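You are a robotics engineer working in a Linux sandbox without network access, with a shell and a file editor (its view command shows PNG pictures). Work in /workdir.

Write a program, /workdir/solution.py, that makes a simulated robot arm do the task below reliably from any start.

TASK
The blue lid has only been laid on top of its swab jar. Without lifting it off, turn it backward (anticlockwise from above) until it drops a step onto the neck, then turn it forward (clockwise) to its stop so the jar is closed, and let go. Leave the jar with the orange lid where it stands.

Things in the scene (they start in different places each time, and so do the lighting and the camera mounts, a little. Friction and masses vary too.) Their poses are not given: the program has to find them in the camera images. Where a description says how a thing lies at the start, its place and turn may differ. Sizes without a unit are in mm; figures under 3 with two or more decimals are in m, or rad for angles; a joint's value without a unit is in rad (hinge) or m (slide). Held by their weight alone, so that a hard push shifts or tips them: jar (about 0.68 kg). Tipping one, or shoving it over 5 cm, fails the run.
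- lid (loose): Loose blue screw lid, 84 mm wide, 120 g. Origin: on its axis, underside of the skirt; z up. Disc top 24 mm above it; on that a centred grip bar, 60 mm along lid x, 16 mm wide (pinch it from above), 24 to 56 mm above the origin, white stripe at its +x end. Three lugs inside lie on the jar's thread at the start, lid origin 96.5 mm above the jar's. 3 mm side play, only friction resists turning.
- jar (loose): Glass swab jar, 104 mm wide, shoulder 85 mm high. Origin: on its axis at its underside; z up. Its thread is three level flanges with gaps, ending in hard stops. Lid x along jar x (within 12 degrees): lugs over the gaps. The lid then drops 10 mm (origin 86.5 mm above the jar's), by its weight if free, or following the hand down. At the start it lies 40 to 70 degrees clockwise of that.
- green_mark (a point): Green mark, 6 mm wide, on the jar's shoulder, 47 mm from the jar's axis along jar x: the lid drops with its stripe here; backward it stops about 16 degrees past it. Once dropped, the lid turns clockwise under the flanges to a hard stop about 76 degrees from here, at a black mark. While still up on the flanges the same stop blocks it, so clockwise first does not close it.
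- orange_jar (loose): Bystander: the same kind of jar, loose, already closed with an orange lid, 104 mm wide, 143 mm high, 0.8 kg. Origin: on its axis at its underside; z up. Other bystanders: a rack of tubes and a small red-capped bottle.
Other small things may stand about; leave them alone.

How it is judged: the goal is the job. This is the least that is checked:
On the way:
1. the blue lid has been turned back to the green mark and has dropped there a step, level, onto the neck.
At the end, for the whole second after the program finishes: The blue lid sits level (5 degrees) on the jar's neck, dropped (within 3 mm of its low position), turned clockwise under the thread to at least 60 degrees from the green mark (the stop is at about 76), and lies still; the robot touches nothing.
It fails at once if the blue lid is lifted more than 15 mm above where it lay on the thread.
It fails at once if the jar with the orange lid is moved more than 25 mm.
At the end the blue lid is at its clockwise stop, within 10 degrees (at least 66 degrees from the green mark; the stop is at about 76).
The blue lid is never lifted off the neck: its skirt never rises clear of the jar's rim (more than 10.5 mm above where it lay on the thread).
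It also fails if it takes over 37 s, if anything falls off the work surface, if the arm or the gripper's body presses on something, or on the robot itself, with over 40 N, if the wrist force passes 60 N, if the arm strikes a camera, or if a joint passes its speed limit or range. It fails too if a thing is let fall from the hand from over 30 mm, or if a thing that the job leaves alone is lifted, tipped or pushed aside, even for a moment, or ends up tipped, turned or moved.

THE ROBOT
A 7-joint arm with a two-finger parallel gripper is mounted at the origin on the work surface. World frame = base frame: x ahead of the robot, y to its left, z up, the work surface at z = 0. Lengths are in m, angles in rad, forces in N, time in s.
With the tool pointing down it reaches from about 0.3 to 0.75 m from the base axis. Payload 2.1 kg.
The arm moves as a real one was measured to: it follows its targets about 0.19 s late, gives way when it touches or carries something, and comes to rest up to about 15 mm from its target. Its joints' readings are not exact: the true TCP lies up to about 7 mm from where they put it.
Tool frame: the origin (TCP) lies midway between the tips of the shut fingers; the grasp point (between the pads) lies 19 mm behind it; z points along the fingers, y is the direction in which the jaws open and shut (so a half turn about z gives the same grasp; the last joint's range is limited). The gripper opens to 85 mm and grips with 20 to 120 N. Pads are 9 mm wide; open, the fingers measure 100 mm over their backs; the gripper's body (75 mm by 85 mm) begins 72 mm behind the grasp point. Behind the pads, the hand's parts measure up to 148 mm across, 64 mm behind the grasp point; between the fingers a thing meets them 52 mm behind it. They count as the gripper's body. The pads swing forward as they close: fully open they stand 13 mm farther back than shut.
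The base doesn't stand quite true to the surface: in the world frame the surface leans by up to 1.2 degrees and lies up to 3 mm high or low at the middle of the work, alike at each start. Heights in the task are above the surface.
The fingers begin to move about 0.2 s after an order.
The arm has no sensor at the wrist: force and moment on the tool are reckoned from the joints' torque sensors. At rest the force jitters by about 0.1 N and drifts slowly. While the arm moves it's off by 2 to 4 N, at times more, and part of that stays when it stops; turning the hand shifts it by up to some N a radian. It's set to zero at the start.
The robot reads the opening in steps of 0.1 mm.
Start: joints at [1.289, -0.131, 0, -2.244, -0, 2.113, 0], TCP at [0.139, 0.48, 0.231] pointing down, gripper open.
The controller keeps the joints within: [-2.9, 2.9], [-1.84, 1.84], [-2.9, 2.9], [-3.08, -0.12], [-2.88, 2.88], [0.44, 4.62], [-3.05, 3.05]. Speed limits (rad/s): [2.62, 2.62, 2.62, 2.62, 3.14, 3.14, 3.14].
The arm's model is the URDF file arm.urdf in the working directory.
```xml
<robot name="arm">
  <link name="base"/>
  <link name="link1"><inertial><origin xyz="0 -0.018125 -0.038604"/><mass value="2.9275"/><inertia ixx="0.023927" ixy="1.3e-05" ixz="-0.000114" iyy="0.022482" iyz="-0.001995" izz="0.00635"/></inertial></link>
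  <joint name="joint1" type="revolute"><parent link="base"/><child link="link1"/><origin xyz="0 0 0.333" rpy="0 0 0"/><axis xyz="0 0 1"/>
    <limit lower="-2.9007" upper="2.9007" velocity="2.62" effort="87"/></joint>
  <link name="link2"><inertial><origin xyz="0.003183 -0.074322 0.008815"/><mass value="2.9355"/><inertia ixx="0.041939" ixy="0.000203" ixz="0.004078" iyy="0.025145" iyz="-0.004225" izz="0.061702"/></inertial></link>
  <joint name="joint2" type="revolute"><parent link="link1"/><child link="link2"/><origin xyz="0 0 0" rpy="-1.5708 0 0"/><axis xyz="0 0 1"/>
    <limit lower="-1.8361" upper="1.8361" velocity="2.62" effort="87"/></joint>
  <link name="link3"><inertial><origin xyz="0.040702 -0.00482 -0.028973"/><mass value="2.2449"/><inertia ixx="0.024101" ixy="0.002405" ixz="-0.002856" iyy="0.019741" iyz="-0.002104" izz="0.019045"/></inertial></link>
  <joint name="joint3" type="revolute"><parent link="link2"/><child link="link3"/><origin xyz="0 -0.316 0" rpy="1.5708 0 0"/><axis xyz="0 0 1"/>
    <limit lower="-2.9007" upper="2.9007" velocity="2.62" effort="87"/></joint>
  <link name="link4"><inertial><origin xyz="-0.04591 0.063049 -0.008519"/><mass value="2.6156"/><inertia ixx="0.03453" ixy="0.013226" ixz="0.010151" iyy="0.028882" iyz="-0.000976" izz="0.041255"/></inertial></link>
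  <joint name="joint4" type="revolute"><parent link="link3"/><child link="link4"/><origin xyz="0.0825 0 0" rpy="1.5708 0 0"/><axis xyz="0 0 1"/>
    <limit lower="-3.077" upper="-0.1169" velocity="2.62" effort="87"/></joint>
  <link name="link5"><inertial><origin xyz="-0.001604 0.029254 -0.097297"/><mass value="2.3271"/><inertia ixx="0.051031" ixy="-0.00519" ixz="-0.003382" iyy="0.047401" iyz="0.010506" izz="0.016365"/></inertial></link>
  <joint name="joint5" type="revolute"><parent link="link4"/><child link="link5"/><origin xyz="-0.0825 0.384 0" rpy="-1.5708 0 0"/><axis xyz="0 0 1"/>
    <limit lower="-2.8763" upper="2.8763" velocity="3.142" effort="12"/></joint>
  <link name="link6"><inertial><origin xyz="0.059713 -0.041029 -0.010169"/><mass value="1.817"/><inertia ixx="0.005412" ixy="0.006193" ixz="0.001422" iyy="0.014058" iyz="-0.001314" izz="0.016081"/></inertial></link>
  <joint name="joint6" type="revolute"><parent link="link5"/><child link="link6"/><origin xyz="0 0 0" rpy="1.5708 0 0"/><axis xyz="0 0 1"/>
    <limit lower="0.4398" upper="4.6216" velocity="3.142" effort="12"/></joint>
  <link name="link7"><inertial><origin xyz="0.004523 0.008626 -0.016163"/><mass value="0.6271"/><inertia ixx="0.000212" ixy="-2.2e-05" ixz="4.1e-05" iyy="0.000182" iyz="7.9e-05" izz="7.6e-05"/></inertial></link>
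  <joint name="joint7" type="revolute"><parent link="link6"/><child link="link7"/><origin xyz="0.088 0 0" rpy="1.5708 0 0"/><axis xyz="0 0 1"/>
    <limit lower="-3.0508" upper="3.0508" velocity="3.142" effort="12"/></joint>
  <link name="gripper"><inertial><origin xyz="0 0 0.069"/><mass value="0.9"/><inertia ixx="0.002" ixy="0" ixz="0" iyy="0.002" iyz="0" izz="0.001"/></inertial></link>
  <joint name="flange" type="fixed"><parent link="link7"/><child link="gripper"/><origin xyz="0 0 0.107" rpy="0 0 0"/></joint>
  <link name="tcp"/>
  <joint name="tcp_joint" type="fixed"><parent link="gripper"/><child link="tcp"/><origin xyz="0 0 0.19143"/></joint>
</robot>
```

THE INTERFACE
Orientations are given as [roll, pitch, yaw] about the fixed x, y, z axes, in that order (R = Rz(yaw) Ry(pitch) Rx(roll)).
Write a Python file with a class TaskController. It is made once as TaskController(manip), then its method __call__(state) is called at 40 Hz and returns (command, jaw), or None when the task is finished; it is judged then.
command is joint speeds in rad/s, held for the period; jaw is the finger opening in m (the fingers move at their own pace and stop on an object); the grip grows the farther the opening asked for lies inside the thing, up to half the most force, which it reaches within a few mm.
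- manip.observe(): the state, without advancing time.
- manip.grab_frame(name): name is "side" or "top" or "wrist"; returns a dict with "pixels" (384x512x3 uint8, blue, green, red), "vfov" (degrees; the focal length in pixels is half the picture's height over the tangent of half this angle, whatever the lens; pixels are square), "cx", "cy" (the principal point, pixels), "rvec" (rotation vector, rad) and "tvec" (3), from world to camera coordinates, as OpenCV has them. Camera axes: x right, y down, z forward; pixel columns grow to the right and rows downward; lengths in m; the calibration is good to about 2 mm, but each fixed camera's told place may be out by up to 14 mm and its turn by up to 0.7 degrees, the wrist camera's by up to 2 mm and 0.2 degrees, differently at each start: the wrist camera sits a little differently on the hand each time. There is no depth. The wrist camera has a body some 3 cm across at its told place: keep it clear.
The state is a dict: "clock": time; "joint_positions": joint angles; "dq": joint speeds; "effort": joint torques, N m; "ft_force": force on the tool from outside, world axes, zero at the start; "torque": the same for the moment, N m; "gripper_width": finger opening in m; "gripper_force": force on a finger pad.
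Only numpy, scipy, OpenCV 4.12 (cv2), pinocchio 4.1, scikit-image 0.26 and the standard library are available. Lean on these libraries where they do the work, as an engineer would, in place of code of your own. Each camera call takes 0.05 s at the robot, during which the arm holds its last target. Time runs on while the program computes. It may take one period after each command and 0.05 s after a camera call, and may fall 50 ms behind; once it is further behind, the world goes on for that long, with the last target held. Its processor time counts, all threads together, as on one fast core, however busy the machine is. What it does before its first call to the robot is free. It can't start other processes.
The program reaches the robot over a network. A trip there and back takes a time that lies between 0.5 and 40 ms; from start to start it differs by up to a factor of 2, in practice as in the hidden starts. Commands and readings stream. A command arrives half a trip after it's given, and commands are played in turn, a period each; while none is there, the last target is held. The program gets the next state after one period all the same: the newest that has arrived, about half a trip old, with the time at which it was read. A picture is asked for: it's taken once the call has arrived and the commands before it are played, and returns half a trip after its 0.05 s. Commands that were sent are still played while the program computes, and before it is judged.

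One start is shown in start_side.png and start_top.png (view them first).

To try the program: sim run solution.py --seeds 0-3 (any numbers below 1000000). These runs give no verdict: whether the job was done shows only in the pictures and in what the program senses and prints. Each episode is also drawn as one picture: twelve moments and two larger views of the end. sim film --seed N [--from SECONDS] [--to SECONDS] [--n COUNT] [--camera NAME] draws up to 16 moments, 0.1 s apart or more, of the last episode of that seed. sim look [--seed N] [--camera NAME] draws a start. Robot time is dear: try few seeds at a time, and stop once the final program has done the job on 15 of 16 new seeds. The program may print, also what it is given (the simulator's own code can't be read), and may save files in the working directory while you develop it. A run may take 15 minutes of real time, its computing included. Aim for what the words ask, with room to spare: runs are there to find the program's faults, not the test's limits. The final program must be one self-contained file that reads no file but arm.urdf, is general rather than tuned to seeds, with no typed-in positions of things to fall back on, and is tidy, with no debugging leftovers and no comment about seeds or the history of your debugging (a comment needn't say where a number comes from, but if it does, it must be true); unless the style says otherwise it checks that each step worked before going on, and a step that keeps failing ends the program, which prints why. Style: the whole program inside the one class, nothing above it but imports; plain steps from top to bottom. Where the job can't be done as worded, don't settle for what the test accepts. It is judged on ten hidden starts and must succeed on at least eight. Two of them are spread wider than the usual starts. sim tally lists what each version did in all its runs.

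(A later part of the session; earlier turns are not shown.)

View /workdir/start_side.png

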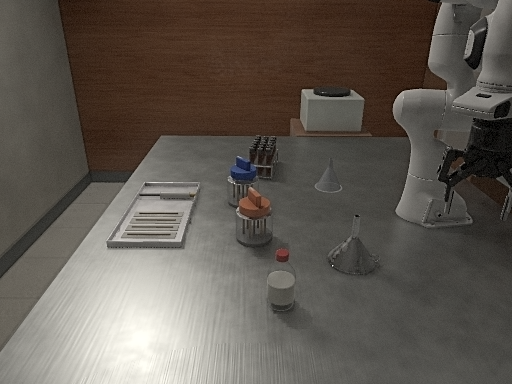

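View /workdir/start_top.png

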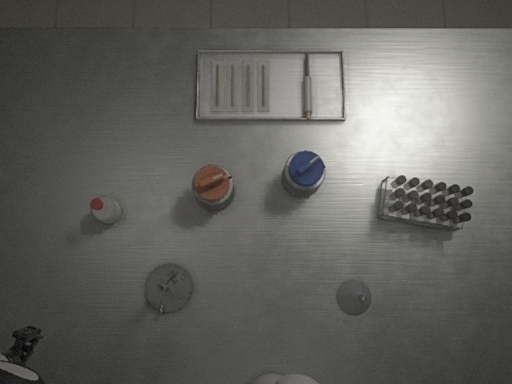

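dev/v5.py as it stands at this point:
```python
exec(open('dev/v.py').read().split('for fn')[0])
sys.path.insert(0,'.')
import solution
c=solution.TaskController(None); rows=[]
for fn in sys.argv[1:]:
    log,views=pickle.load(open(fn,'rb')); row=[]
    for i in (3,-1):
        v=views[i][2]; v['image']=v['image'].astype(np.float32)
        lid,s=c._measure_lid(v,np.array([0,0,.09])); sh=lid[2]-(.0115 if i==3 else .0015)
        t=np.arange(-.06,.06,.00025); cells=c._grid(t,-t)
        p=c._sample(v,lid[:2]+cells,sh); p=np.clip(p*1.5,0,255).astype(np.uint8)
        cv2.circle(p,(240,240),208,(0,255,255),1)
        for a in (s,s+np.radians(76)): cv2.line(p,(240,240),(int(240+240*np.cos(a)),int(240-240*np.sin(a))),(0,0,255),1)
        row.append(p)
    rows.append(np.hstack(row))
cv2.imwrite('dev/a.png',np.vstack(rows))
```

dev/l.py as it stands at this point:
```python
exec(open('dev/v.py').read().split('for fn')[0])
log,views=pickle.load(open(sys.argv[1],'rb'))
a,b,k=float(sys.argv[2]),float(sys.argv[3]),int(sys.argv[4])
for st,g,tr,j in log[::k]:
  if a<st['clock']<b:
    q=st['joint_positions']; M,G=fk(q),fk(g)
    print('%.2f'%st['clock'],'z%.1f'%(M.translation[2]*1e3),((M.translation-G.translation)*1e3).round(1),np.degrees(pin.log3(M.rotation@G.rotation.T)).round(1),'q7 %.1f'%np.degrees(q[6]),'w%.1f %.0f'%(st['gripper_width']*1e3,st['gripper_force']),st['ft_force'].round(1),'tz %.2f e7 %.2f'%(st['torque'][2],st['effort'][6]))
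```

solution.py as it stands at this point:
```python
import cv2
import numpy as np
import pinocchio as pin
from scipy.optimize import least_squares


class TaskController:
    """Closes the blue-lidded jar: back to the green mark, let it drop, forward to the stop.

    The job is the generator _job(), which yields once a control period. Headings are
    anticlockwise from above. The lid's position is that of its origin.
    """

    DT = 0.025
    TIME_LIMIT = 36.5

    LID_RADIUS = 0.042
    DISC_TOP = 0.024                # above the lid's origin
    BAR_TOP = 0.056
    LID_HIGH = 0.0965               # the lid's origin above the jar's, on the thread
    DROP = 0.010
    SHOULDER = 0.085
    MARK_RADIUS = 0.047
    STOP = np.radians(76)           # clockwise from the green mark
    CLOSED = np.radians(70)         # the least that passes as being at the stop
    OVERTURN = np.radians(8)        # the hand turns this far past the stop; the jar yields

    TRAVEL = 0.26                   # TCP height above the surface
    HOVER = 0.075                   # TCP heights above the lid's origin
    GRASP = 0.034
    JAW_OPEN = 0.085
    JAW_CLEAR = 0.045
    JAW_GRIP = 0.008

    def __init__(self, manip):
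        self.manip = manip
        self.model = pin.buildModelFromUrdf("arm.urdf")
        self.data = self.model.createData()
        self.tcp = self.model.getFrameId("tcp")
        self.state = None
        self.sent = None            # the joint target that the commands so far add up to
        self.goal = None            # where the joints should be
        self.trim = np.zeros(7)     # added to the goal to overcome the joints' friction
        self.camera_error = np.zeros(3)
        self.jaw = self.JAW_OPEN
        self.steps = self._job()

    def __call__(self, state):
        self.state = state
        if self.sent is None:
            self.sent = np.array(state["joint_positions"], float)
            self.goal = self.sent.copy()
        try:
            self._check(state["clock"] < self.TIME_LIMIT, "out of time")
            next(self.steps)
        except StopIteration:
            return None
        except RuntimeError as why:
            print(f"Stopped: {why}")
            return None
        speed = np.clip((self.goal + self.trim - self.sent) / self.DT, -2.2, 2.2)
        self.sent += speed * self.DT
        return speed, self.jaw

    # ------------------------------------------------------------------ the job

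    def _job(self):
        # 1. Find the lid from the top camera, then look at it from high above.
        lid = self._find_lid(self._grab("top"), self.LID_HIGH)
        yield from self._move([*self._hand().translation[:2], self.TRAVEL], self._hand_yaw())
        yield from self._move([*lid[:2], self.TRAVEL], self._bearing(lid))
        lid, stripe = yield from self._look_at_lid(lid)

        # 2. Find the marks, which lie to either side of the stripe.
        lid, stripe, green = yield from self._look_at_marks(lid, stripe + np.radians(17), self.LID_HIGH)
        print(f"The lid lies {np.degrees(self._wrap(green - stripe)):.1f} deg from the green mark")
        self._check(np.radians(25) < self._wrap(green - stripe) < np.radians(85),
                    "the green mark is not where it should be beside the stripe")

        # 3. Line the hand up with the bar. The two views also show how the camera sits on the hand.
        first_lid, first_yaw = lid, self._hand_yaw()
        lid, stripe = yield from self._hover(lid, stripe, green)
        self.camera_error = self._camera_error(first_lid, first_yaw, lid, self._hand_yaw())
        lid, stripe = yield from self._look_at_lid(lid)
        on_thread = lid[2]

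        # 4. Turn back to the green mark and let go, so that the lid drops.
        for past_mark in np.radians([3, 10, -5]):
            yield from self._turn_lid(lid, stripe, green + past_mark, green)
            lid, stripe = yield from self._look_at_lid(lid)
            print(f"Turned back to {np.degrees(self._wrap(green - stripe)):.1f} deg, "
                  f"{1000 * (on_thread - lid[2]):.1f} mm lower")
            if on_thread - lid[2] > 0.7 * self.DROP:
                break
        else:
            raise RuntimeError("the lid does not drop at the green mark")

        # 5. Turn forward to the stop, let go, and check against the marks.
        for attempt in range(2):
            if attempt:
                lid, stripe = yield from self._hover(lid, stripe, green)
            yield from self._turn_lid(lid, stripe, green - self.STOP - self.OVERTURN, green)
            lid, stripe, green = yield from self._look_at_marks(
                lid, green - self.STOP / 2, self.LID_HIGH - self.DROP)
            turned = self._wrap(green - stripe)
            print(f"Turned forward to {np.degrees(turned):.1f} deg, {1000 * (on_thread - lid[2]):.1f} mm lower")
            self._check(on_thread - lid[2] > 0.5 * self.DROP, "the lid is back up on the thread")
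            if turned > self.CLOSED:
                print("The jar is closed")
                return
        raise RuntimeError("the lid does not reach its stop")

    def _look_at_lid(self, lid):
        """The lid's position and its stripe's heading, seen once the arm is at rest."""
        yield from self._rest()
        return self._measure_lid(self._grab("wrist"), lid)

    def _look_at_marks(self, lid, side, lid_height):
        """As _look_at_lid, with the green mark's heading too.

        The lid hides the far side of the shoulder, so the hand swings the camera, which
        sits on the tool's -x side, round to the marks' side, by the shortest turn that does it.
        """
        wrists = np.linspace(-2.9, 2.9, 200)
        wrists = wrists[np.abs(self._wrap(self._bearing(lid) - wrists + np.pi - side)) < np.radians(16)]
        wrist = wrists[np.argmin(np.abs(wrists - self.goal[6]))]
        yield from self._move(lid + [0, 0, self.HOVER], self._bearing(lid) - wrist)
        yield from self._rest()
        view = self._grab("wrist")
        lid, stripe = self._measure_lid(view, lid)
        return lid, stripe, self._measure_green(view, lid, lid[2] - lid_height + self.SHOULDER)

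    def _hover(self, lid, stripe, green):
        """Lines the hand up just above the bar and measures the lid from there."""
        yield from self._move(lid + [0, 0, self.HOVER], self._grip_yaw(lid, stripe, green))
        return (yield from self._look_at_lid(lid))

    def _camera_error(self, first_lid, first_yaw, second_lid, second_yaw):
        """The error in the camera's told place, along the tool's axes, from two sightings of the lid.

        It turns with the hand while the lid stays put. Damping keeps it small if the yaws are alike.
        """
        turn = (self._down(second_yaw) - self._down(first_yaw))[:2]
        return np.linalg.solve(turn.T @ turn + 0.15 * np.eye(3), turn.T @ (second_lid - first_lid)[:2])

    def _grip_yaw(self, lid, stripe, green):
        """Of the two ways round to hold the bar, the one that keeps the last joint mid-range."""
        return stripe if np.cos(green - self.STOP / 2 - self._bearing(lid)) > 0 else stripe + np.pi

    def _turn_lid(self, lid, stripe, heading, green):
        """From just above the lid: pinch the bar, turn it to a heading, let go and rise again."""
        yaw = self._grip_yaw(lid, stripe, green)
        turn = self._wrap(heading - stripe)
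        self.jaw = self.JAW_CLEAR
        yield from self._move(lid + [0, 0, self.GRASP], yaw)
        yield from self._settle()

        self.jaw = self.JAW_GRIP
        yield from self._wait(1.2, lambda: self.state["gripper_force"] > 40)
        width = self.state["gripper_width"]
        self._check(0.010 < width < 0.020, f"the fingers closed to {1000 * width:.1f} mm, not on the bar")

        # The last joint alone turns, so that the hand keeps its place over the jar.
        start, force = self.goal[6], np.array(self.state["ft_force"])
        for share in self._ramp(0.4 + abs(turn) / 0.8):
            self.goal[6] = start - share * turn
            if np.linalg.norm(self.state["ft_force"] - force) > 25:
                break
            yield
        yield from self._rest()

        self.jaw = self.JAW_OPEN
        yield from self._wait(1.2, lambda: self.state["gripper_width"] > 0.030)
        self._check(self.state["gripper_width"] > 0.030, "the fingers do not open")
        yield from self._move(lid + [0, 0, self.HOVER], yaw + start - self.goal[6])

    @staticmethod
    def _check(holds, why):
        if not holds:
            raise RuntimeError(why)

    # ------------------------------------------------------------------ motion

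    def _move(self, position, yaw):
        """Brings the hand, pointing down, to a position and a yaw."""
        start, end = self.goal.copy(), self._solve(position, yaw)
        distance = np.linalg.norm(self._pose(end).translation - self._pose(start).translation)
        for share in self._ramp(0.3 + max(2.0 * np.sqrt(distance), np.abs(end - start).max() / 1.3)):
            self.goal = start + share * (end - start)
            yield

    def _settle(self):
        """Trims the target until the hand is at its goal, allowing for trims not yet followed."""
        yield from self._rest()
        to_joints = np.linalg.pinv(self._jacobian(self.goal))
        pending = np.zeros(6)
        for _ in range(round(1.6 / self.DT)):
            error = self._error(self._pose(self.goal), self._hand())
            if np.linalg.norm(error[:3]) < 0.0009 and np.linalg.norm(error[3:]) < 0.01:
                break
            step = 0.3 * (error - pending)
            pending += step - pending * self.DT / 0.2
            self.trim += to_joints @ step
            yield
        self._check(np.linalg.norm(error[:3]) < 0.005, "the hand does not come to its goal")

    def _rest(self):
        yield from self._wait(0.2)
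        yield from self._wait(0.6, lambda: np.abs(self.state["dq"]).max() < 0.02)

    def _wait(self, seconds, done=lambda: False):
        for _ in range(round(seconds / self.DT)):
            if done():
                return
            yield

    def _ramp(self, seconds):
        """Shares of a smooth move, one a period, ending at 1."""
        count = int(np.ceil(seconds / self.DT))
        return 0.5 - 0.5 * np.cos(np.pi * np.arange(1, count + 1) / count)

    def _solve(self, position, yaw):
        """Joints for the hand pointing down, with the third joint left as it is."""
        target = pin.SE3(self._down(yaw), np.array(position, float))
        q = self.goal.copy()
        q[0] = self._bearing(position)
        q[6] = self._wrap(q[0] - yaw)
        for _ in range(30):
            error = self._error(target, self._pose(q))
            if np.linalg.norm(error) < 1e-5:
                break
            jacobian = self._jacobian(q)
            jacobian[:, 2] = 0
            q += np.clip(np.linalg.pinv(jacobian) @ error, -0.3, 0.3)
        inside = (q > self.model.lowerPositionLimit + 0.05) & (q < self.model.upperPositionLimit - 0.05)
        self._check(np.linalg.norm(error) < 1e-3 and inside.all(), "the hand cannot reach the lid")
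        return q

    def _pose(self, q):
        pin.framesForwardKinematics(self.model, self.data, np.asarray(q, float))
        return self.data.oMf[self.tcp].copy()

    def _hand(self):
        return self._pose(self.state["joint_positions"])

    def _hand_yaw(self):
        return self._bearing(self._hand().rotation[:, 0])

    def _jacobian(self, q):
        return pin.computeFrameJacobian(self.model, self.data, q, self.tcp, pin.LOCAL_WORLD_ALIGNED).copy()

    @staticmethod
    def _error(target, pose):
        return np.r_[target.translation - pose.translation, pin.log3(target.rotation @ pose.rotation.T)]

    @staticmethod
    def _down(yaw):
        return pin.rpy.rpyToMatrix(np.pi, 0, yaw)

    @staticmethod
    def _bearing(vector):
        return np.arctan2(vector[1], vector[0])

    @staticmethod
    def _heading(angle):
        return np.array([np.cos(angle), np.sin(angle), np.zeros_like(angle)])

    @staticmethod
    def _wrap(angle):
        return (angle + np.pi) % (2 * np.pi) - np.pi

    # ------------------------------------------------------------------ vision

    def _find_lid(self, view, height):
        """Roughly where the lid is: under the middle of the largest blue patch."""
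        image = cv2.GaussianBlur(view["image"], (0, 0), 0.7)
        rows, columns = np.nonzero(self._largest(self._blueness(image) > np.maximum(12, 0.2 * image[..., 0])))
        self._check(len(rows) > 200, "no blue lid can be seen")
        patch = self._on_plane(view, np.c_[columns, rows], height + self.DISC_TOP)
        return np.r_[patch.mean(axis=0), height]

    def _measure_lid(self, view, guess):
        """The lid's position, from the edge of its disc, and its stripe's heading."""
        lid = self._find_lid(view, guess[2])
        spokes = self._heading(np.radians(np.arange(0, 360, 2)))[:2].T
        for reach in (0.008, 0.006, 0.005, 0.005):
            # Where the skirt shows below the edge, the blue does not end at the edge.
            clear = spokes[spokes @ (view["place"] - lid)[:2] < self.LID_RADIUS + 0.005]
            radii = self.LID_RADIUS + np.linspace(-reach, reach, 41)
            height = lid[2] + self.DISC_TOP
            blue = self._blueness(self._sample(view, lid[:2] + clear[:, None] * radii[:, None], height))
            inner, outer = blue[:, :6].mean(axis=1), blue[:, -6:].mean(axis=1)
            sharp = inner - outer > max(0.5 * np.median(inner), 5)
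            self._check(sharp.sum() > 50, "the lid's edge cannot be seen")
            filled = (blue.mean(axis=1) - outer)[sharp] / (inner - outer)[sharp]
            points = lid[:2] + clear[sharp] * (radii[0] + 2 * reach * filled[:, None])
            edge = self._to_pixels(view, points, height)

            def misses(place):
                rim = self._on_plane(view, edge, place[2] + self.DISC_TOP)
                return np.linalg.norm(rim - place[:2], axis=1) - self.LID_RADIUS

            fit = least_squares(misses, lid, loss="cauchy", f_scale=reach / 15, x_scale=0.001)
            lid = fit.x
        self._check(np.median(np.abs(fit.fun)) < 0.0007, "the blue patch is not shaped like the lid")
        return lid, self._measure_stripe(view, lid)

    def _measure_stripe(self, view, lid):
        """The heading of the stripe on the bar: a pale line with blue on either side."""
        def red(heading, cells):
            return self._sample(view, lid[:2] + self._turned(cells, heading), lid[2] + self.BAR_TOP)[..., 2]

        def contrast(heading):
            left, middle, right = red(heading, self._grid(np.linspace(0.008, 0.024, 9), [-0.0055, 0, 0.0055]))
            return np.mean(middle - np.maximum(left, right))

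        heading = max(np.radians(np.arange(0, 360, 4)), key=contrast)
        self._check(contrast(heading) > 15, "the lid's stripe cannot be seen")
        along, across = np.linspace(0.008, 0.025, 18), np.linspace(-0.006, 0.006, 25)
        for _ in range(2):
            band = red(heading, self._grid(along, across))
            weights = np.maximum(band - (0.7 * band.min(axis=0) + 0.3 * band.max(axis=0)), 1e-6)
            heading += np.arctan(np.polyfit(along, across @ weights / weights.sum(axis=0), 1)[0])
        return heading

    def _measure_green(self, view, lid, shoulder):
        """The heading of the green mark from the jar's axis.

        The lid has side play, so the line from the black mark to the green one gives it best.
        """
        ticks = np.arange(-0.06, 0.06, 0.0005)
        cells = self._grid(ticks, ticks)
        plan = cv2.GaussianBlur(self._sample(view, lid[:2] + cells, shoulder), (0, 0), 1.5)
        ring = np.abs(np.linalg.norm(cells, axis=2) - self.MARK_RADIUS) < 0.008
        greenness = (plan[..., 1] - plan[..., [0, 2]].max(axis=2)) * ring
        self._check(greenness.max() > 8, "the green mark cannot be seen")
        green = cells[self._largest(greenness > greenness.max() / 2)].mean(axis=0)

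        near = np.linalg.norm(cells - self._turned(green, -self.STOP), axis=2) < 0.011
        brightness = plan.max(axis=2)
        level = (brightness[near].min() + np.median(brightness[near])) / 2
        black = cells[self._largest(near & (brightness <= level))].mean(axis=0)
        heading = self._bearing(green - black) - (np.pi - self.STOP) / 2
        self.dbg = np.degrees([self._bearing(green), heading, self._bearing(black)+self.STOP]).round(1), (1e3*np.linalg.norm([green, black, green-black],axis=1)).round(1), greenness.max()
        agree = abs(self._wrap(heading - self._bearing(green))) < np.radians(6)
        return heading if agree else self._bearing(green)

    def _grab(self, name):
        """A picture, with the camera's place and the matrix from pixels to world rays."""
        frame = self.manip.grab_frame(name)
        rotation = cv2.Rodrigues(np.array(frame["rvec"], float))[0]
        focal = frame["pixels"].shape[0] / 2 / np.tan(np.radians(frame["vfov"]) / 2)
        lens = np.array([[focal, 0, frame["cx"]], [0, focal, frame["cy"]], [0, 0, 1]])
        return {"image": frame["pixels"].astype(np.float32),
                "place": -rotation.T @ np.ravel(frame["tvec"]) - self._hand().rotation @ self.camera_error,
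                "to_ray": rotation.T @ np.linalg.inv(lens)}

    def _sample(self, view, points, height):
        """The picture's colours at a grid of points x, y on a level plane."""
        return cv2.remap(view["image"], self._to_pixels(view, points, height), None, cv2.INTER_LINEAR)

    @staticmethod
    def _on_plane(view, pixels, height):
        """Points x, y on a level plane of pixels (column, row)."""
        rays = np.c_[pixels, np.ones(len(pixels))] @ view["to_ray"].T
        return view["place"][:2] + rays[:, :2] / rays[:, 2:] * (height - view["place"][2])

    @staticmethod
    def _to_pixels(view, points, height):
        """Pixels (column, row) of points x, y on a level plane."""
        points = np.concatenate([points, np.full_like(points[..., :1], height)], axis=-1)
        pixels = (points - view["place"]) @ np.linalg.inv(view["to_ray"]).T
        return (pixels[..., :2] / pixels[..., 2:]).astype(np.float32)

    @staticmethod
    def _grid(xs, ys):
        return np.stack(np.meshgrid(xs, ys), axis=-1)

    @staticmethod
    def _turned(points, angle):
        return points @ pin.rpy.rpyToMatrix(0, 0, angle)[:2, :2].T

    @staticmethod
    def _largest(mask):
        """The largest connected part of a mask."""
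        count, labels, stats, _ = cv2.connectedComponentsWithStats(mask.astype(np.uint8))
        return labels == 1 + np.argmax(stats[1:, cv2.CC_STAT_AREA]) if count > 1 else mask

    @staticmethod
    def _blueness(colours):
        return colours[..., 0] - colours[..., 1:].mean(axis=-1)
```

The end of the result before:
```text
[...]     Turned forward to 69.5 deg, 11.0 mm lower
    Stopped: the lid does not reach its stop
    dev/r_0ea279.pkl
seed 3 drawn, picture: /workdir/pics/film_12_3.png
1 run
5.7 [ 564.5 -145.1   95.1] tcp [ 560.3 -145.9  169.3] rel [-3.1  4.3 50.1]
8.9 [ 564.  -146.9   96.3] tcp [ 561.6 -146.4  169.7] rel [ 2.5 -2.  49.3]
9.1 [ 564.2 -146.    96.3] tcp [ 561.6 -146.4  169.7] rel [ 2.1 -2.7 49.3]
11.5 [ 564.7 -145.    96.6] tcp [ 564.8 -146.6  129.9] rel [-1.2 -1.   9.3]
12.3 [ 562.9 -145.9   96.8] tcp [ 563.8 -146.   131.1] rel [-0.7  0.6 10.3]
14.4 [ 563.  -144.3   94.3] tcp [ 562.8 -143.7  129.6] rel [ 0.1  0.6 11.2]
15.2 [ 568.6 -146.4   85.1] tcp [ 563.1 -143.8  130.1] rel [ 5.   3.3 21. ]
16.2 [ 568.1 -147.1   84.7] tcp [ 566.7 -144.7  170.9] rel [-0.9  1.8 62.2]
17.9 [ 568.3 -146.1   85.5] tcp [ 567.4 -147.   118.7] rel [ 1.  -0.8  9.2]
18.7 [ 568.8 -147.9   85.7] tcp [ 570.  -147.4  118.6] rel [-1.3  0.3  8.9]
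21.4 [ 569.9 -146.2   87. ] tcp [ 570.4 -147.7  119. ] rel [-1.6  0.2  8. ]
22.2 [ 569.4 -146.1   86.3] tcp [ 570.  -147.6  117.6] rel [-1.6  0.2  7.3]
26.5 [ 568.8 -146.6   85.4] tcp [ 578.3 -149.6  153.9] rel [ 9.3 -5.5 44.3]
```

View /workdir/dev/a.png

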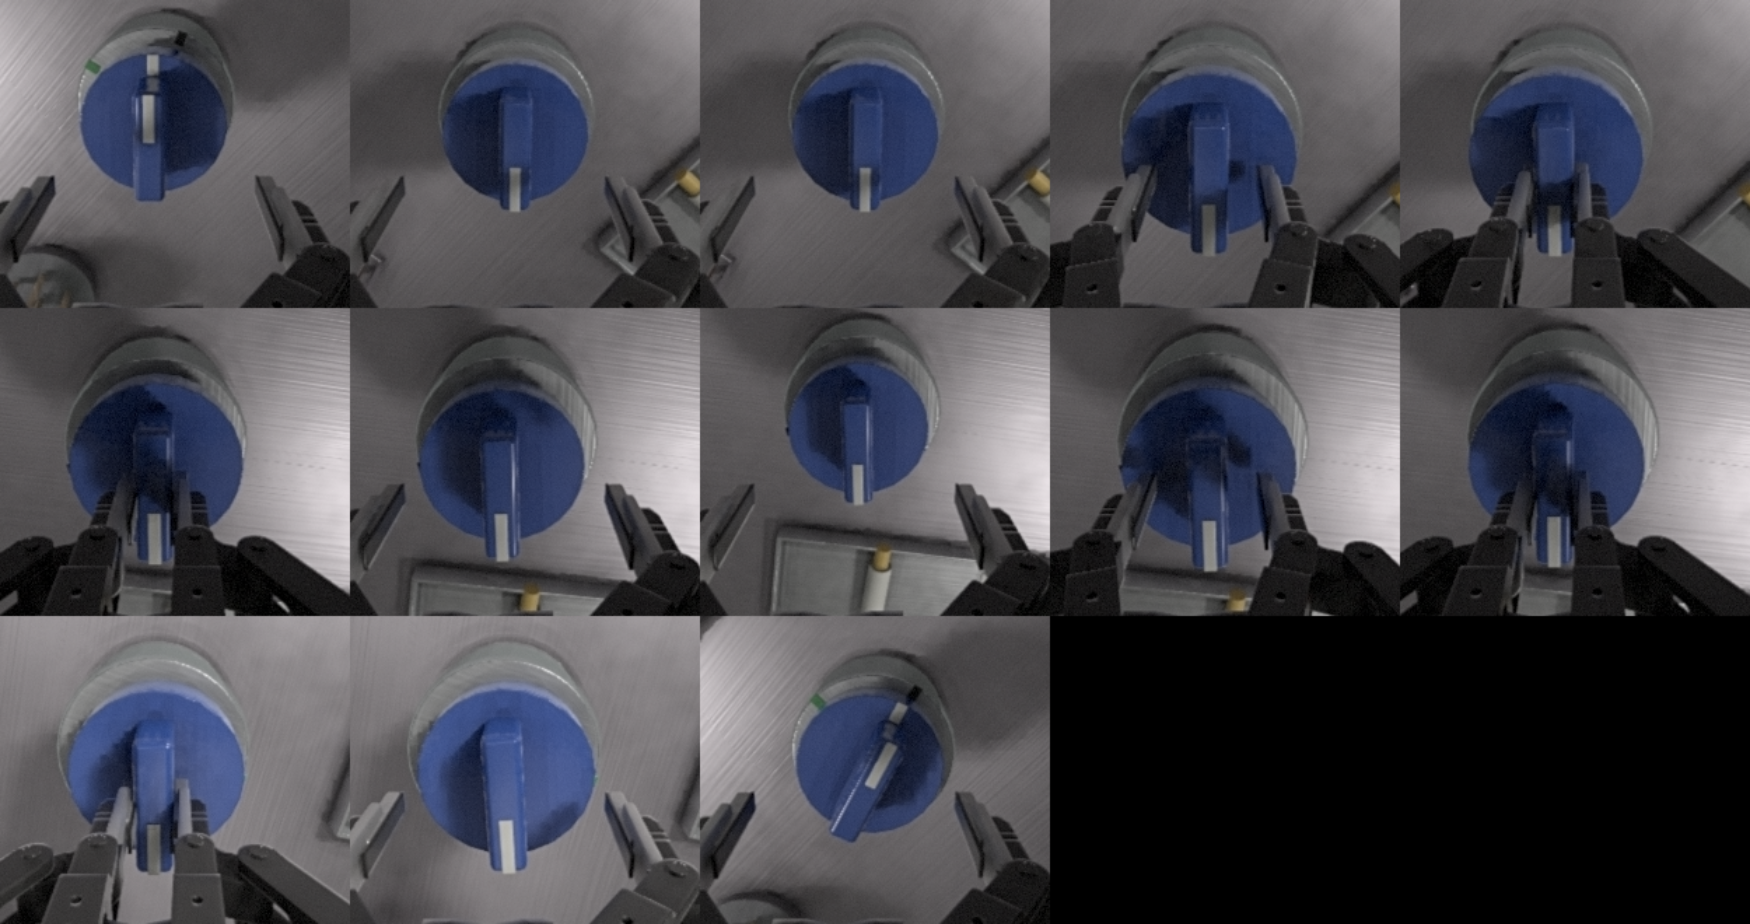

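```bash
cd /workdir; cat > dev/p.py <<'E'
s=open('solution.py').read()
def rep(a,b):
    global s
    assert s.count(a)==1,a
    s=s.replace(a,b)
rep('''        lid, stripe = yield from self._look_at_lid(lid)
        on_thread = lid[2]
''','''        lid = lid - self._hand().rotation @ self.camera_error
        axis, on_thread = lid[:2], lid[2]
''')
rep("self._turn_lid(lid, stripe, green + past_mark, green)","self._turn_lid(lid, stripe, green, axis, past_mark)")
rep("self._turn_lid(lid, stripe, green - self.STOP - self.OVERTURN, green)","self._turn_lid(lid, stripe, green, axis, -self.STOP - self.OVERTURN)")
rep('''            if attempt:
                lid, stripe = yield from self._hover(lid, stripe, green)
''','''            if attempt:
                self._check(self.state["clock"] < self.TIME_LIMIT - 9,
                            "the lid is short of its stop, with no time to turn it again")
                lid, stripe = yield from self._hover(lid, stripe, green)
                axis = lid[:2]
''')
rep('''    def _turn_lid(self, lid, stripe, heading, green):
        """From just above the lid: pinch the bar, turn it to a heading, let go and rise again."""
''','''    def _turn_lid(self, lid, stripe, green, axis, past_mark):
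        """From just above the lid: pinch the bar, turn it to past_mark from green, let go and rise."""
''')
rep("self._wrap(heading - stripe)","self._wrap(green + past_mark - stripe)")
a=s.index("        # The last joint alone"); b=s.index("        self.jaw = self.JAW_OPEN\n        yield from self._wait(1.2")
s=s[:a]+'''        # An off-centre lid meets its stop early, so the hand holds it on the jar's axis.
        self.goal = self._solve([*axis, self._hand().translation[2]], yaw)
        yield from self._wait(0.15)
        start, force = self.goal[6], np.array(self.state["ft_force"])
        for share in self._ramp(0.4 + abs(turn) / 0.8):
            if np.linalg.norm(self.state["ft_force"] - force) > 25:
                print("The lid is binding; letting go")
                break
            self.goal[6] = start - share * turn
            self._correct(mind_yaw=False)
            yield
        yield from self._rest()

'''+s[b:]
rep("self._move(lid + [0, 0, self.HOVER], yaw + start - self.goal[6])","self._move([*axis, lid[2] + self.HOVER], yaw + start - self.goal[6])")
a=s.index("    def _settle"); b=s.index("    def _rest")
s=s[:a]+'''    def _settle(self):
        """Brings the hand right to its goal."""
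        yield from self._rest()
        yield from self._wait(1.6, self._correct)
        miss = np.linalg.norm(self._pose(self.goal).translation - self._hand().translation)
        self._check(miss < 0.005, "the hand does not come to its goal")

    def _correct(self, mind_yaw=True):
        """Trims the target by a share of the hand's error, and says whether the hand is at its goal."""
        reference = self.goal.copy()
        if not mind_yaw:
            reference[6] = self.state["joint_positions"][6]
        error = self._error(self._pose(reference), self._hand())
        if np.linalg.norm(error[:3]) < 0.001 and np.linalg.norm(error[3:]) < 0.01:
            return True
        step = 0.3 * (error - self.pending)
        self.pending += step
        self.trim += np.linalg.pinv(self._jacobian(reference)) @ step
        return False

'''+s[b:]
rep('''        self.camera_error = np.zeros(3)
''','''        self.pending = np.zeros(6)  # the hand's motion still to come from recent trims
        self.camera_error = np.zeros(3)
''')
rep("        speed = np.clip((self.goal + self.trim - self.sent) / self.DT, -2.2, 2.2)\n","        self.pending *= 1 - self.DT / self.LAG\n        speed = np.clip((self.goal + self.trim - self.sent) / self.DT, -2.3, 2.3)\n")
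rep("    TIME_LIMIT = 36.5\n","    LAG = 0.19\n    TIME_LIMIT = 35.5\n")
rep("np.abs(end - start).max() / 1.3","np.abs(end - start).max() / 1.55")
rep("CLOSED = np.radians(70)","CLOSED = np.radians(69)")
open('solution.py','w').write(s)
E
python dev/p.py;cat solution.py dev/wrap.py > dbg.py; sim run dbg.py --seeds 3-6 | tee dev/out
```

```text
seed 3: ran (24.86 s)
  peaks (forces smoothed over 0.04 s; joint_speed as a share of its limit): {'wrist_N': 4.83, 'joint_speed': 0.66}
  printed:
       t=3.0 [ 564.3 -149.    93.9] 311.2
       t=5.4 [ 564.5 -145.1   95.1] 311.5
          marks (array([8. , 7.1, 8.3]), array([48.4, 47.1, 58.6]), np.float32(26.507935))
    The lid lies 55.6 deg from the green mark
       t=8.2 [ 564.  -146.9   96.3] 312.2
          cam err [0.5 0.7 0. ]
          settle 1.53 [-0.9  0.3  0.2  2.1  0.4  0.2]
       t=14.4 [ 568.2 -146.3   84.6] 6.9
    Turned back to 0.2 deg, 11.7 mm lower
          settle 1.05 [0.4 0.4 0.4 0.  2.4 1.7]
       t=23.5 [ 563.8 -144.8   85.1] 283.1
          marks (array([-3. , -2.6, -2.1]), array([48.3, 48.3, 58.8]), np.float32(27.276329))
    Turned forward to 74.4 deg, 11.2 mm lower
    The jar is closed
    dev/r_02bbcf.pkl
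seed 4: ran (23.77 s)
  peaks (forces smoothed over 0.04 s; joint_speed as a share of its limit): {'wrist_N': 5.93, 'joint_speed': 0.66}
  printed:
       t=2.7 [576.7 149.2  87.8] 280.2
       t=4.5 [575.9 152.7  87.9] 279.7
          marks (array([-24.6, -24. , -23.7]), array([48.3, 48.5, 59. ]), np.float32(21.028702))
    The lid lies 56.3 deg from the green mark
       t=7.3 [574.7 150.6  88.5] 279.9
          cam err [0.9 0.8 0. ]
          settle 1.55 [-0.9  0.1 -0.1  1.7  1.8 -0.8]
       t=13.6 [575.5 150.8  78.3] 332.8
    Turned back to 3.2 deg, 10.2 mm lower
          settle 0.82 [ 0.7  0.5 -0.4 -1.5 -0.2  1.7]
       t=22.4 [575.  151.6  78.2] 253.0
          marks (array([-30.9, -31.5, -31.3]), array([47.9, 47.5, 58.9]), np.float32(20.632698))
    Turned forward to 75.5 deg, 10.2 mm lower
    The jar is closed
    dev/r_0889b7.pkl
seed 5: ran (24.73 s)
  peaks (forces smoothed over 0.04 s; joint_speed as a share of its limit): {'wrist_N': 5.5, 'joint_speed': 0.66}
  printed:
       t=3.0 [ 553.6 -237.6   94. ] 292.9
       t=5.4 [ 555.7 -236.6   94. ] 293.0
          marks (array([-11.3, -11.7, -12.6]), array([47.4, 47.7, 59.4]), np.float32(20.762428))
    The lid lies 55.3 deg from the green mark
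       t=8.2 [ 554.9 -235.8   95.1] 292.6
          cam err [-0.5  0.2  0. ]
          settle 1.47 [-0.8  0.5  0.2  2.1 -0.  -0.3]
       t=14.4 [ 555.2 -237.6   85.4] 349.6
    Turned back to -1.3 deg, 9.7 mm lower
          settle 0.88 [-0.1  0.  -1.  -0.1  0.5  0.6]
       t=23.4 [ 555.3 -237.9   84.2] 267.2
          marks (array([-17.8, -19.7, -20. ]), array([47.3, 46.2, 59. ]), np.float32(21.52747))
    Turned forward to 73.1 deg, 10.8 mm lower
    The jar is closed
    dev/r_33712d.pkl
seed 6: ran (25.39 s)
  peaks (forces smoothed over 0.04 s; joint_speed as a share of its limit): {'wrist_N': 4.78, 'joint_speed': 0.66}
  printed:
       t=2.9 [590.8 142.4  90.8] 287.6
       t=4.8 [589.3 145.4  91.5] 286.7
          marks (array([-4.4, -5.9, -3.8]), array([48.8, 46.5, 58.2]), np.float32(18.25978))
    The lid lies 67.4 deg from the green mark
       t=7.6 [589.3 143.6  92.4] 286.9
          cam err [0.8 0.3 0. ]
          settle 1.57 [-0.9  0.2 -0.1  2.1  1.7 -0.9]
       t=14.1 [591.5 147.3  81.5] -7.3
    Turned back to 1.4 deg, 10.9 mm lower
          settle 1.80 [ 0.7 -0.7  0.1 -3.8 -0.2  1.4]
       t=24.0 [587.9 143.6  81.5] 272.5
          marks (array([-12.6, -14.9, -12.7]), array([48.8, 46. , 58.5]), np.float32(19.64238))
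    Turned forward to 72.7 deg, 10.9 mm lower
    The jar is closed
    dev/r_5c99e4.pkl
seed 3 drawn, picture: /workdir/pics/film_16_3.png
seed 4 drawn, picture: /workdir/pics/film_16_4.png
seed 5 drawn, picture: /workdir/pics/film_16_5.png
seed 6 drawn, picture: /workdir/pics/film_16_6.png
4 run
```

```bash
cd /workdir; for i in $(seq 200 229); do sim look --seed $i --camera top; done | cut -d' ' -f2 > dev/looks; cat > dev/v7.py <<'E'
import cv2,numpy as np,sys
sys.path.insert(0,'.'); import solution
c=solution.TaskController(None); ims=[]
for f in open('dev/looks').read().split():
    im=cv2.imread(f); g=cv2.GaussianBlur(im.astype(np.float32),(0,0),.7); m=c._blueness(g)>np.maximum(12,.2*g[...,0])
    n,l,st,ce=cv2.connectedComponentsWithStats(m.astype(np.uint8)); L=c._largest(m)
    print(sorted(st[1:,4])[::-1][:3],np.median(c._blueness(g)[L]),np.percentile(c._blueness(g)[~cv2.dilate(L.astype(np.uint8),np.ones((9,9))).astype(bool)],99.9))
    ims.append(cv2.resize(im,None,fx=.65,fy=.65,interpolation=cv2.INTER_AREA))
cv2.imwrite('dev/a.png',np.vstack([np.hstack(ims[i:i+5]) for i in range(0,30,5)]))
E
python dev/v7.py; cp dev/a.png dev/b.png; python dev/v5.py dev/r_33712d.pkl dev/r_5c99e4.pkl; python dev/l.py dev/r_5c99e4.pkl 14 22 6
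```

View /workdir/dev/b.png

View /workdir/dev/a.png

```text
[np.int32(923)] 42.96103 1.0451479
[np.int32(897)] 38.78195 -0.1290822
[np.int32(976)] 46.337784 0.0
[np.int32(942)] 43.631836 1.3236767
[np.int32(916)] 27.562183 0.042418838
[np.int32(827)] 25.457226 -0.055851594
[np.int32(898)] 37.119915 0.16826844
[np.int32(905)] 27.75875 0.019383669
[np.int32(999)] 44.902306 1.8063817
[np.int32(852)] 24.62321 -0.7482841
[np.int32(874)] 31.140722 1.0477984
[np.int32(931)] 37.375534 0.4904809
[np.int32(1092)] 36.550896 0.7141776
[np.int32(844)] 24.480103 1.5619602
[np.int32(799)] 29.907707 0.2636261
[np.int32(873)] 32.37365 -1.0499971
[np.int32(903)] 36.71988 -0.4662552
[np.int32(939)] 40.737022 1.2658615
[np.int32(903)] 33.823483 1.625753
[np.int32(930)] 36.648205 0.11898017
[np.int32(865)] 27.26123 -0.028919935
[np.int32(809)] 25.499882 -0.96152675
[np.int32(910)] 26.327976 -0.4887637
[np.int32(881)] 35.837482 -0.034653664
[np.int32(830)] 26.2494 -0.21803474
[np.int32(880)] 32.87796 0.6582516
[np.int32(876)] 27.612925 0.20894337
[np.int32(936)] 25.837008 0.7256979
[np.int32(910)] 29.546959 -0.9768107
[np.int32(882)] 41.1841 0.23623598
14.01 z161.6 [ 6.5  0.7 -5.8] [ 0.4 -1.6 -1.2] q7 17.7 w85.0 0 [ 2.3 -5.6  0.2] tz 0.94 e7 0.68
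14.21 z165.0 [ 5.9  0.5 -1.8] [ 0.4 -1.6 -1.2] q7 17.7 w85.0 0 [ 2.2 -5.  -0.7] tz 0.87 e7 0.56
14.36 z164.9 [5.1 0.  5.7] [ 0.4 -1.6 -0.5] q7 17.7 w85.0 0 [ 2.2 -5.  -0.4] tz 0.87 e7 0.64
14.51 z164.1 [ 3.7 -0.9 18.7] [ 0.4 -1.5  0.6] q7 17.7 w67.9 0 [ 2.1 -4.9  0.1] tz 0.86 e7 1.04
14.66 z156.5 [-0.1 -2.1 26.5] [ 0.3 -0.7  1.6] q7 17.9 w45.9 0 [ 1.9 -5.5  1.3] tz 0.90 e7 1.27
14.81 z142.1 [-1.6 -3.  23.4] [ 0.2 -0.2  1.6] q7 18.9 w45.0 0 [ 2.6 -5.7  1.1] tz 1.02 e7 1.38
14.96 z126.6 [-1.4 -3.1 11.1] [ 0.1 -0.   0.8] q7 19.9 w45.0 0 [ 1.8 -4.4  0.4] tz 0.79 e7 1.10
15.11 z117.5 [-1.1 -3.1  2. ] [0.1 0.1 0.3] q7 20.5 w45.0 0 [ 2.2 -5.1 -0.3] tz 0.95 e7 1.27
15.26 z116.3 [-0.8 -3.   0.8] [0.1 0.1 0.1] q7 20.6 w45.0 0 [ 2.6 -5.2  0.7] tz 0.96 e7 1.29
15.41 z116.5 [-0.4 -2.2  1. ] [ 0.1  0.  -0. ] q7 20.9 w45.0 0 [ 2.9 -5.2  0.7] tz 1.01 e7 1.31
15.56 z116.5 [-0.7 -0.3  1. ] [ 0.2 -0.  -0.1] q7 21.1 w45.0 0 [ 2.5 -5.2  0.6] tz 0.99 e7 1.31
15.71 z116.5 [-0.9  0.6  1. ] [ 0.2 -0.  -0.1] q7 21.2 w45.0 0 [ 2.5 -5.   0.6] tz 0.97 e7 1.25
15.86 z116.5 [-0.9  0.6  1. ] [ 0.2 -0.  -0.1] q7 21.2 w45.0 0 [ 2.7 -5.1  0.5] tz 0.98 e7 1.27
16.01 z116.3 [-1.   0.6  0.8] [ 0.2  0.  -0.1] q7 21.2 w45.0 0 [ 2.8 -5.2  0.4] tz 1.00 e7 1.29
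16.16 z115.7 [-1.2  0.5  0.2] [ 0.2  0.1 -0.1] q7 21.2 w45.0 0 [ 2.3 -5.   0.6] tz 0.96 e7 1.24
16.31 z115.2 [-1.2  0.5 -0.3] [ 0.2  0.1 -0.1] q7 21.2 w45.0 0 [ 2.3 -5.2  0.7] tz 0.98 e7 1.27
16.46 z115.1 [-1.1  0.6 -0.4] [ 0.2  0.1 -0.1] q7 21.2 w45.0 0 [ 2.5 -5.4  0.8] tz 0.98 e7 1.24
16.61 z115.2 [-1.   0.6 -0.3] [ 0.2  0.  -0.1] q7 21.2 w45.0 0 [ 2.5 -5.4  0.6] tz 0.99 e7 1.29
16.76 z115.4 [-0.7  0.7 -0.1] [ 0.2  0.  -0.1] q7 21.2 w45.0 0 [ 2.6 -5.6  0.7] tz 1.03 e7 1.28
16.91 z115.8 [-0.3  0.8  0.2] [ 0.2 -0.  -0.1] q7 21.2 w45.0 0 [ 2.6 -5.6  0.5] tz 1.03 e7 1.26
17.06 z115.8 [-0.1  0.8  0.3] [ 0.2 -0.  -0.1] q7 21.2 w31.6 0 [ 2.5 -5.6  0.4] tz 1.02 e7 1.28
17.21 z116.8 [3.1 3.8 0.7] [ 0.2 -0.2 -0.1] q7 21.2 w13.4 59 [ 2.6 -5.7  0.3] tz 1.02 e7 1.30
17.36 z116.4 [3.2 3.8 0.3] [ 0.2 -0.2  0. ] q7 21.2 w13.4 60 [ 1.9 -5.1  0.8] tz 0.94 e7 1.17
17.51 z116.4 [3.2 3.8 0.3] [ 0.2 -0.2  1.5] q7 21.2 w13.4 60 [ 2.3 -4.8  1.3] tz 0.93 e7 1.26
17.66 z116.5 [3.3 3.2 0.3] [ 0.2 -0.2  3.9] q7 22.1 w13.4 60 [ 2.2 -4.6  0.7] tz 0.90 e7 1.29
17.81 z116.4 [3.6 1.9 0.2] [ 0.1 -0.2  6.3] q7 24.6 w13.4 60 [ 2.3 -5.   1.4] tz 0.93 e7 1.35
17.96 z116.3 [3.6 1.  0.1] [ 0.1 -0.2  8.5] q7 28.7 w13.4 60 [ 1.4 -5.2  3.1] tz 1.00 e7 1.37
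18.11 z116.3 [3.1 0.4 0.1] [-0.  -0.2 10.4] q7 34.3 w13.4 60 [ 2.1 -5.9  2.2] tz 1.01 e7 1.43
18.26 z116.2 [ 2.4 -0.1  0.1] [-0.1 -0.1 11.8] q7 41.2 w13.4 60 [ 1.9 -6.3  4. ] tz 1.11 e7 1.48
18.41 z116.3 [ 1.3 -0.4  0.1] [-0.1 -0.1 12.7] q7 48.9 w13.4 60 [ 2.1 -6.3  4. ] tz 1.16 e7 1.53
18.56 z116.3 [ 0.3 -0.6  0.2] [-0.1 -0.  13. ] q7 57.3 w13.4 60 [ 1.7 -6.8  3.4] tz 1.41 e7 1.78
18.71 z116.3 [ 0.1 -0.7  0.2] [-0.1 -0.  12.7] q7 65.9 w13.4 60 [ 1.5 -7.8  3.2] tz 1.46 e7 1.84
18.86 z116.4 [ 0.1 -0.7  0.2] [-0.1 -0.  11.9] q7 74.4 w13.4 60 [-0.  -8.2  2.4] tz 1.62 e7 1.97
19.01 z116.4 [ 0.1 -0.7  0.2] [-0.1 -0.  10.6] q7 82.3 w13.4 60 [-0.8 -8.2  3.4] tz 1.57 e7 1.89
19.16 z116.4 [ 0.  -0.7  0.3] [-0.1 -0.   8.8] q7 89.2 w13.4 60 [ 0.1 -7.   3.4] tz 1.29 e7 1.60
19.31 z116.5 [-0.1 -0.7  0.4] [-0.1 -0.   6.6] q7 95.0 w13.4 60 [-0.7 -7.6  4.5] tz 1.33 e7 1.62
19.46 z116.5 [-0.7 -0.9  0.4] [-0.1  0.   4.2] q7 99.2 w13.4 60 [-1.4 -8.5  4.3] tz 1.54 e7 1.82
19.61 z116.5 [-0.8 -0.9  0.4] [-0.1  0.   1.8] q7 101.8 w13.4 60 [-1.8 -9.   4.1] tz 1.57 e7 1.85
19.76 z116.5 [-0.8 -0.9  0.4] [-0.1  0.   0.9] q7 102.8 w13.4 60 [-2.  -9.   4.8] tz 1.56 e7 1.89
19.91 z116.5 [-0.8 -0.9  0.4] [-0.1  0.   0.6] q7 103.0 w13.4 60 [-1.9 -8.6  4.8] tz 1.53 e7 1.83
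20.06 z116.5 [-0.8 -0.9  0.4] [-0.1  0.   0.5] q7 103.1 w13.4 60 [-2.  -8.6  4.8] tz 1.51 e7 1.84
20.21 z114.5 [-3.1 -1.5 -1.8] [-0.1  0.3  0.4] q7 103.2 w30.6 0 [-1.9 -8.6  1.4] tz 1.44 e7 1.74
20.36 z112.0 [-6.1 -2.2 -9.6] [-0.2  0.6  0.4] q7 103.3 w53.1 0 [-2.9 -8.9  0.8] tz 1.56 e7 1.85
20.51 z112.3 [ -6.2  -2.2 -20.7] [-0.2  0.6  0.4] q7 103.3 w75.6 0 [-3.  -8.9  0.9] tz 1.61 e7 1.89
20.66 z117.2 [ -4.4  -1.8 -28.5] [-0.1  0.1  0.4] q7 103.3 w85.0 0 [-2.7 -9.1 -0.1] tz 1.61 e7 1.89
20.81 z128.4 [ -2.8  -1.4 -26.2] [-0.  -0.3  0.4] q7 103.3 w85.0 0 [-2.6 -8.3 -0.5] tz 1.47 e7 1.78
20.96 z141.2 [ -2.6  -1.3 -15.3] [ 0.1 -0.5  0.2] q7 103.3 w85.0 0 [-3.  -8.5 -0.1] tz 1.55 e7 1.87
21.11 z148.4 [-3.1 -1.4 -8.1] [ 0.1 -0.6 -2.5] q7 103.3 w85.0 0 [-2.9 -9.6 -0.1] tz 1.64 e7 1.63
21.26 z149.2 [-3.5 -1.6 -7.4] [ 0.1 -0.6 -7.4] q7 102.4 w85.0 0 [-2.6 -9.  -0.1] tz 1.58 e7 1.15
21.41 z149.1 [-3.7 -1.7 -7.4] [  0.1  -0.5 -12. ] q7 98.2 w85.0 0 [-2.3 -9.4  0.5] tz 1.61 e7 1.18
21.56 z149.1 [-3.8 -1.9 -7.4] [  0.2  -0.5 -16.1] q7 90.9 w85.0 0 [-2.3 -8.6  0. ] tz 1.54 e7 1.07
21.71 z149.1 [-4.  -2.1 -7.4] [  0.2  -0.5 -19.7] q7 80.8 w85.0 0 [-1.  -8.5  0.4] tz 1.52 e7 1.06
21.86 z149.1 [-4.1 -2.3 -7.4] [  0.2  -0.5 -22.8] q7 68.1 w85.0 0 [ 0.3 -7.4 -0.4] tz 1.31 e7 0.89
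```

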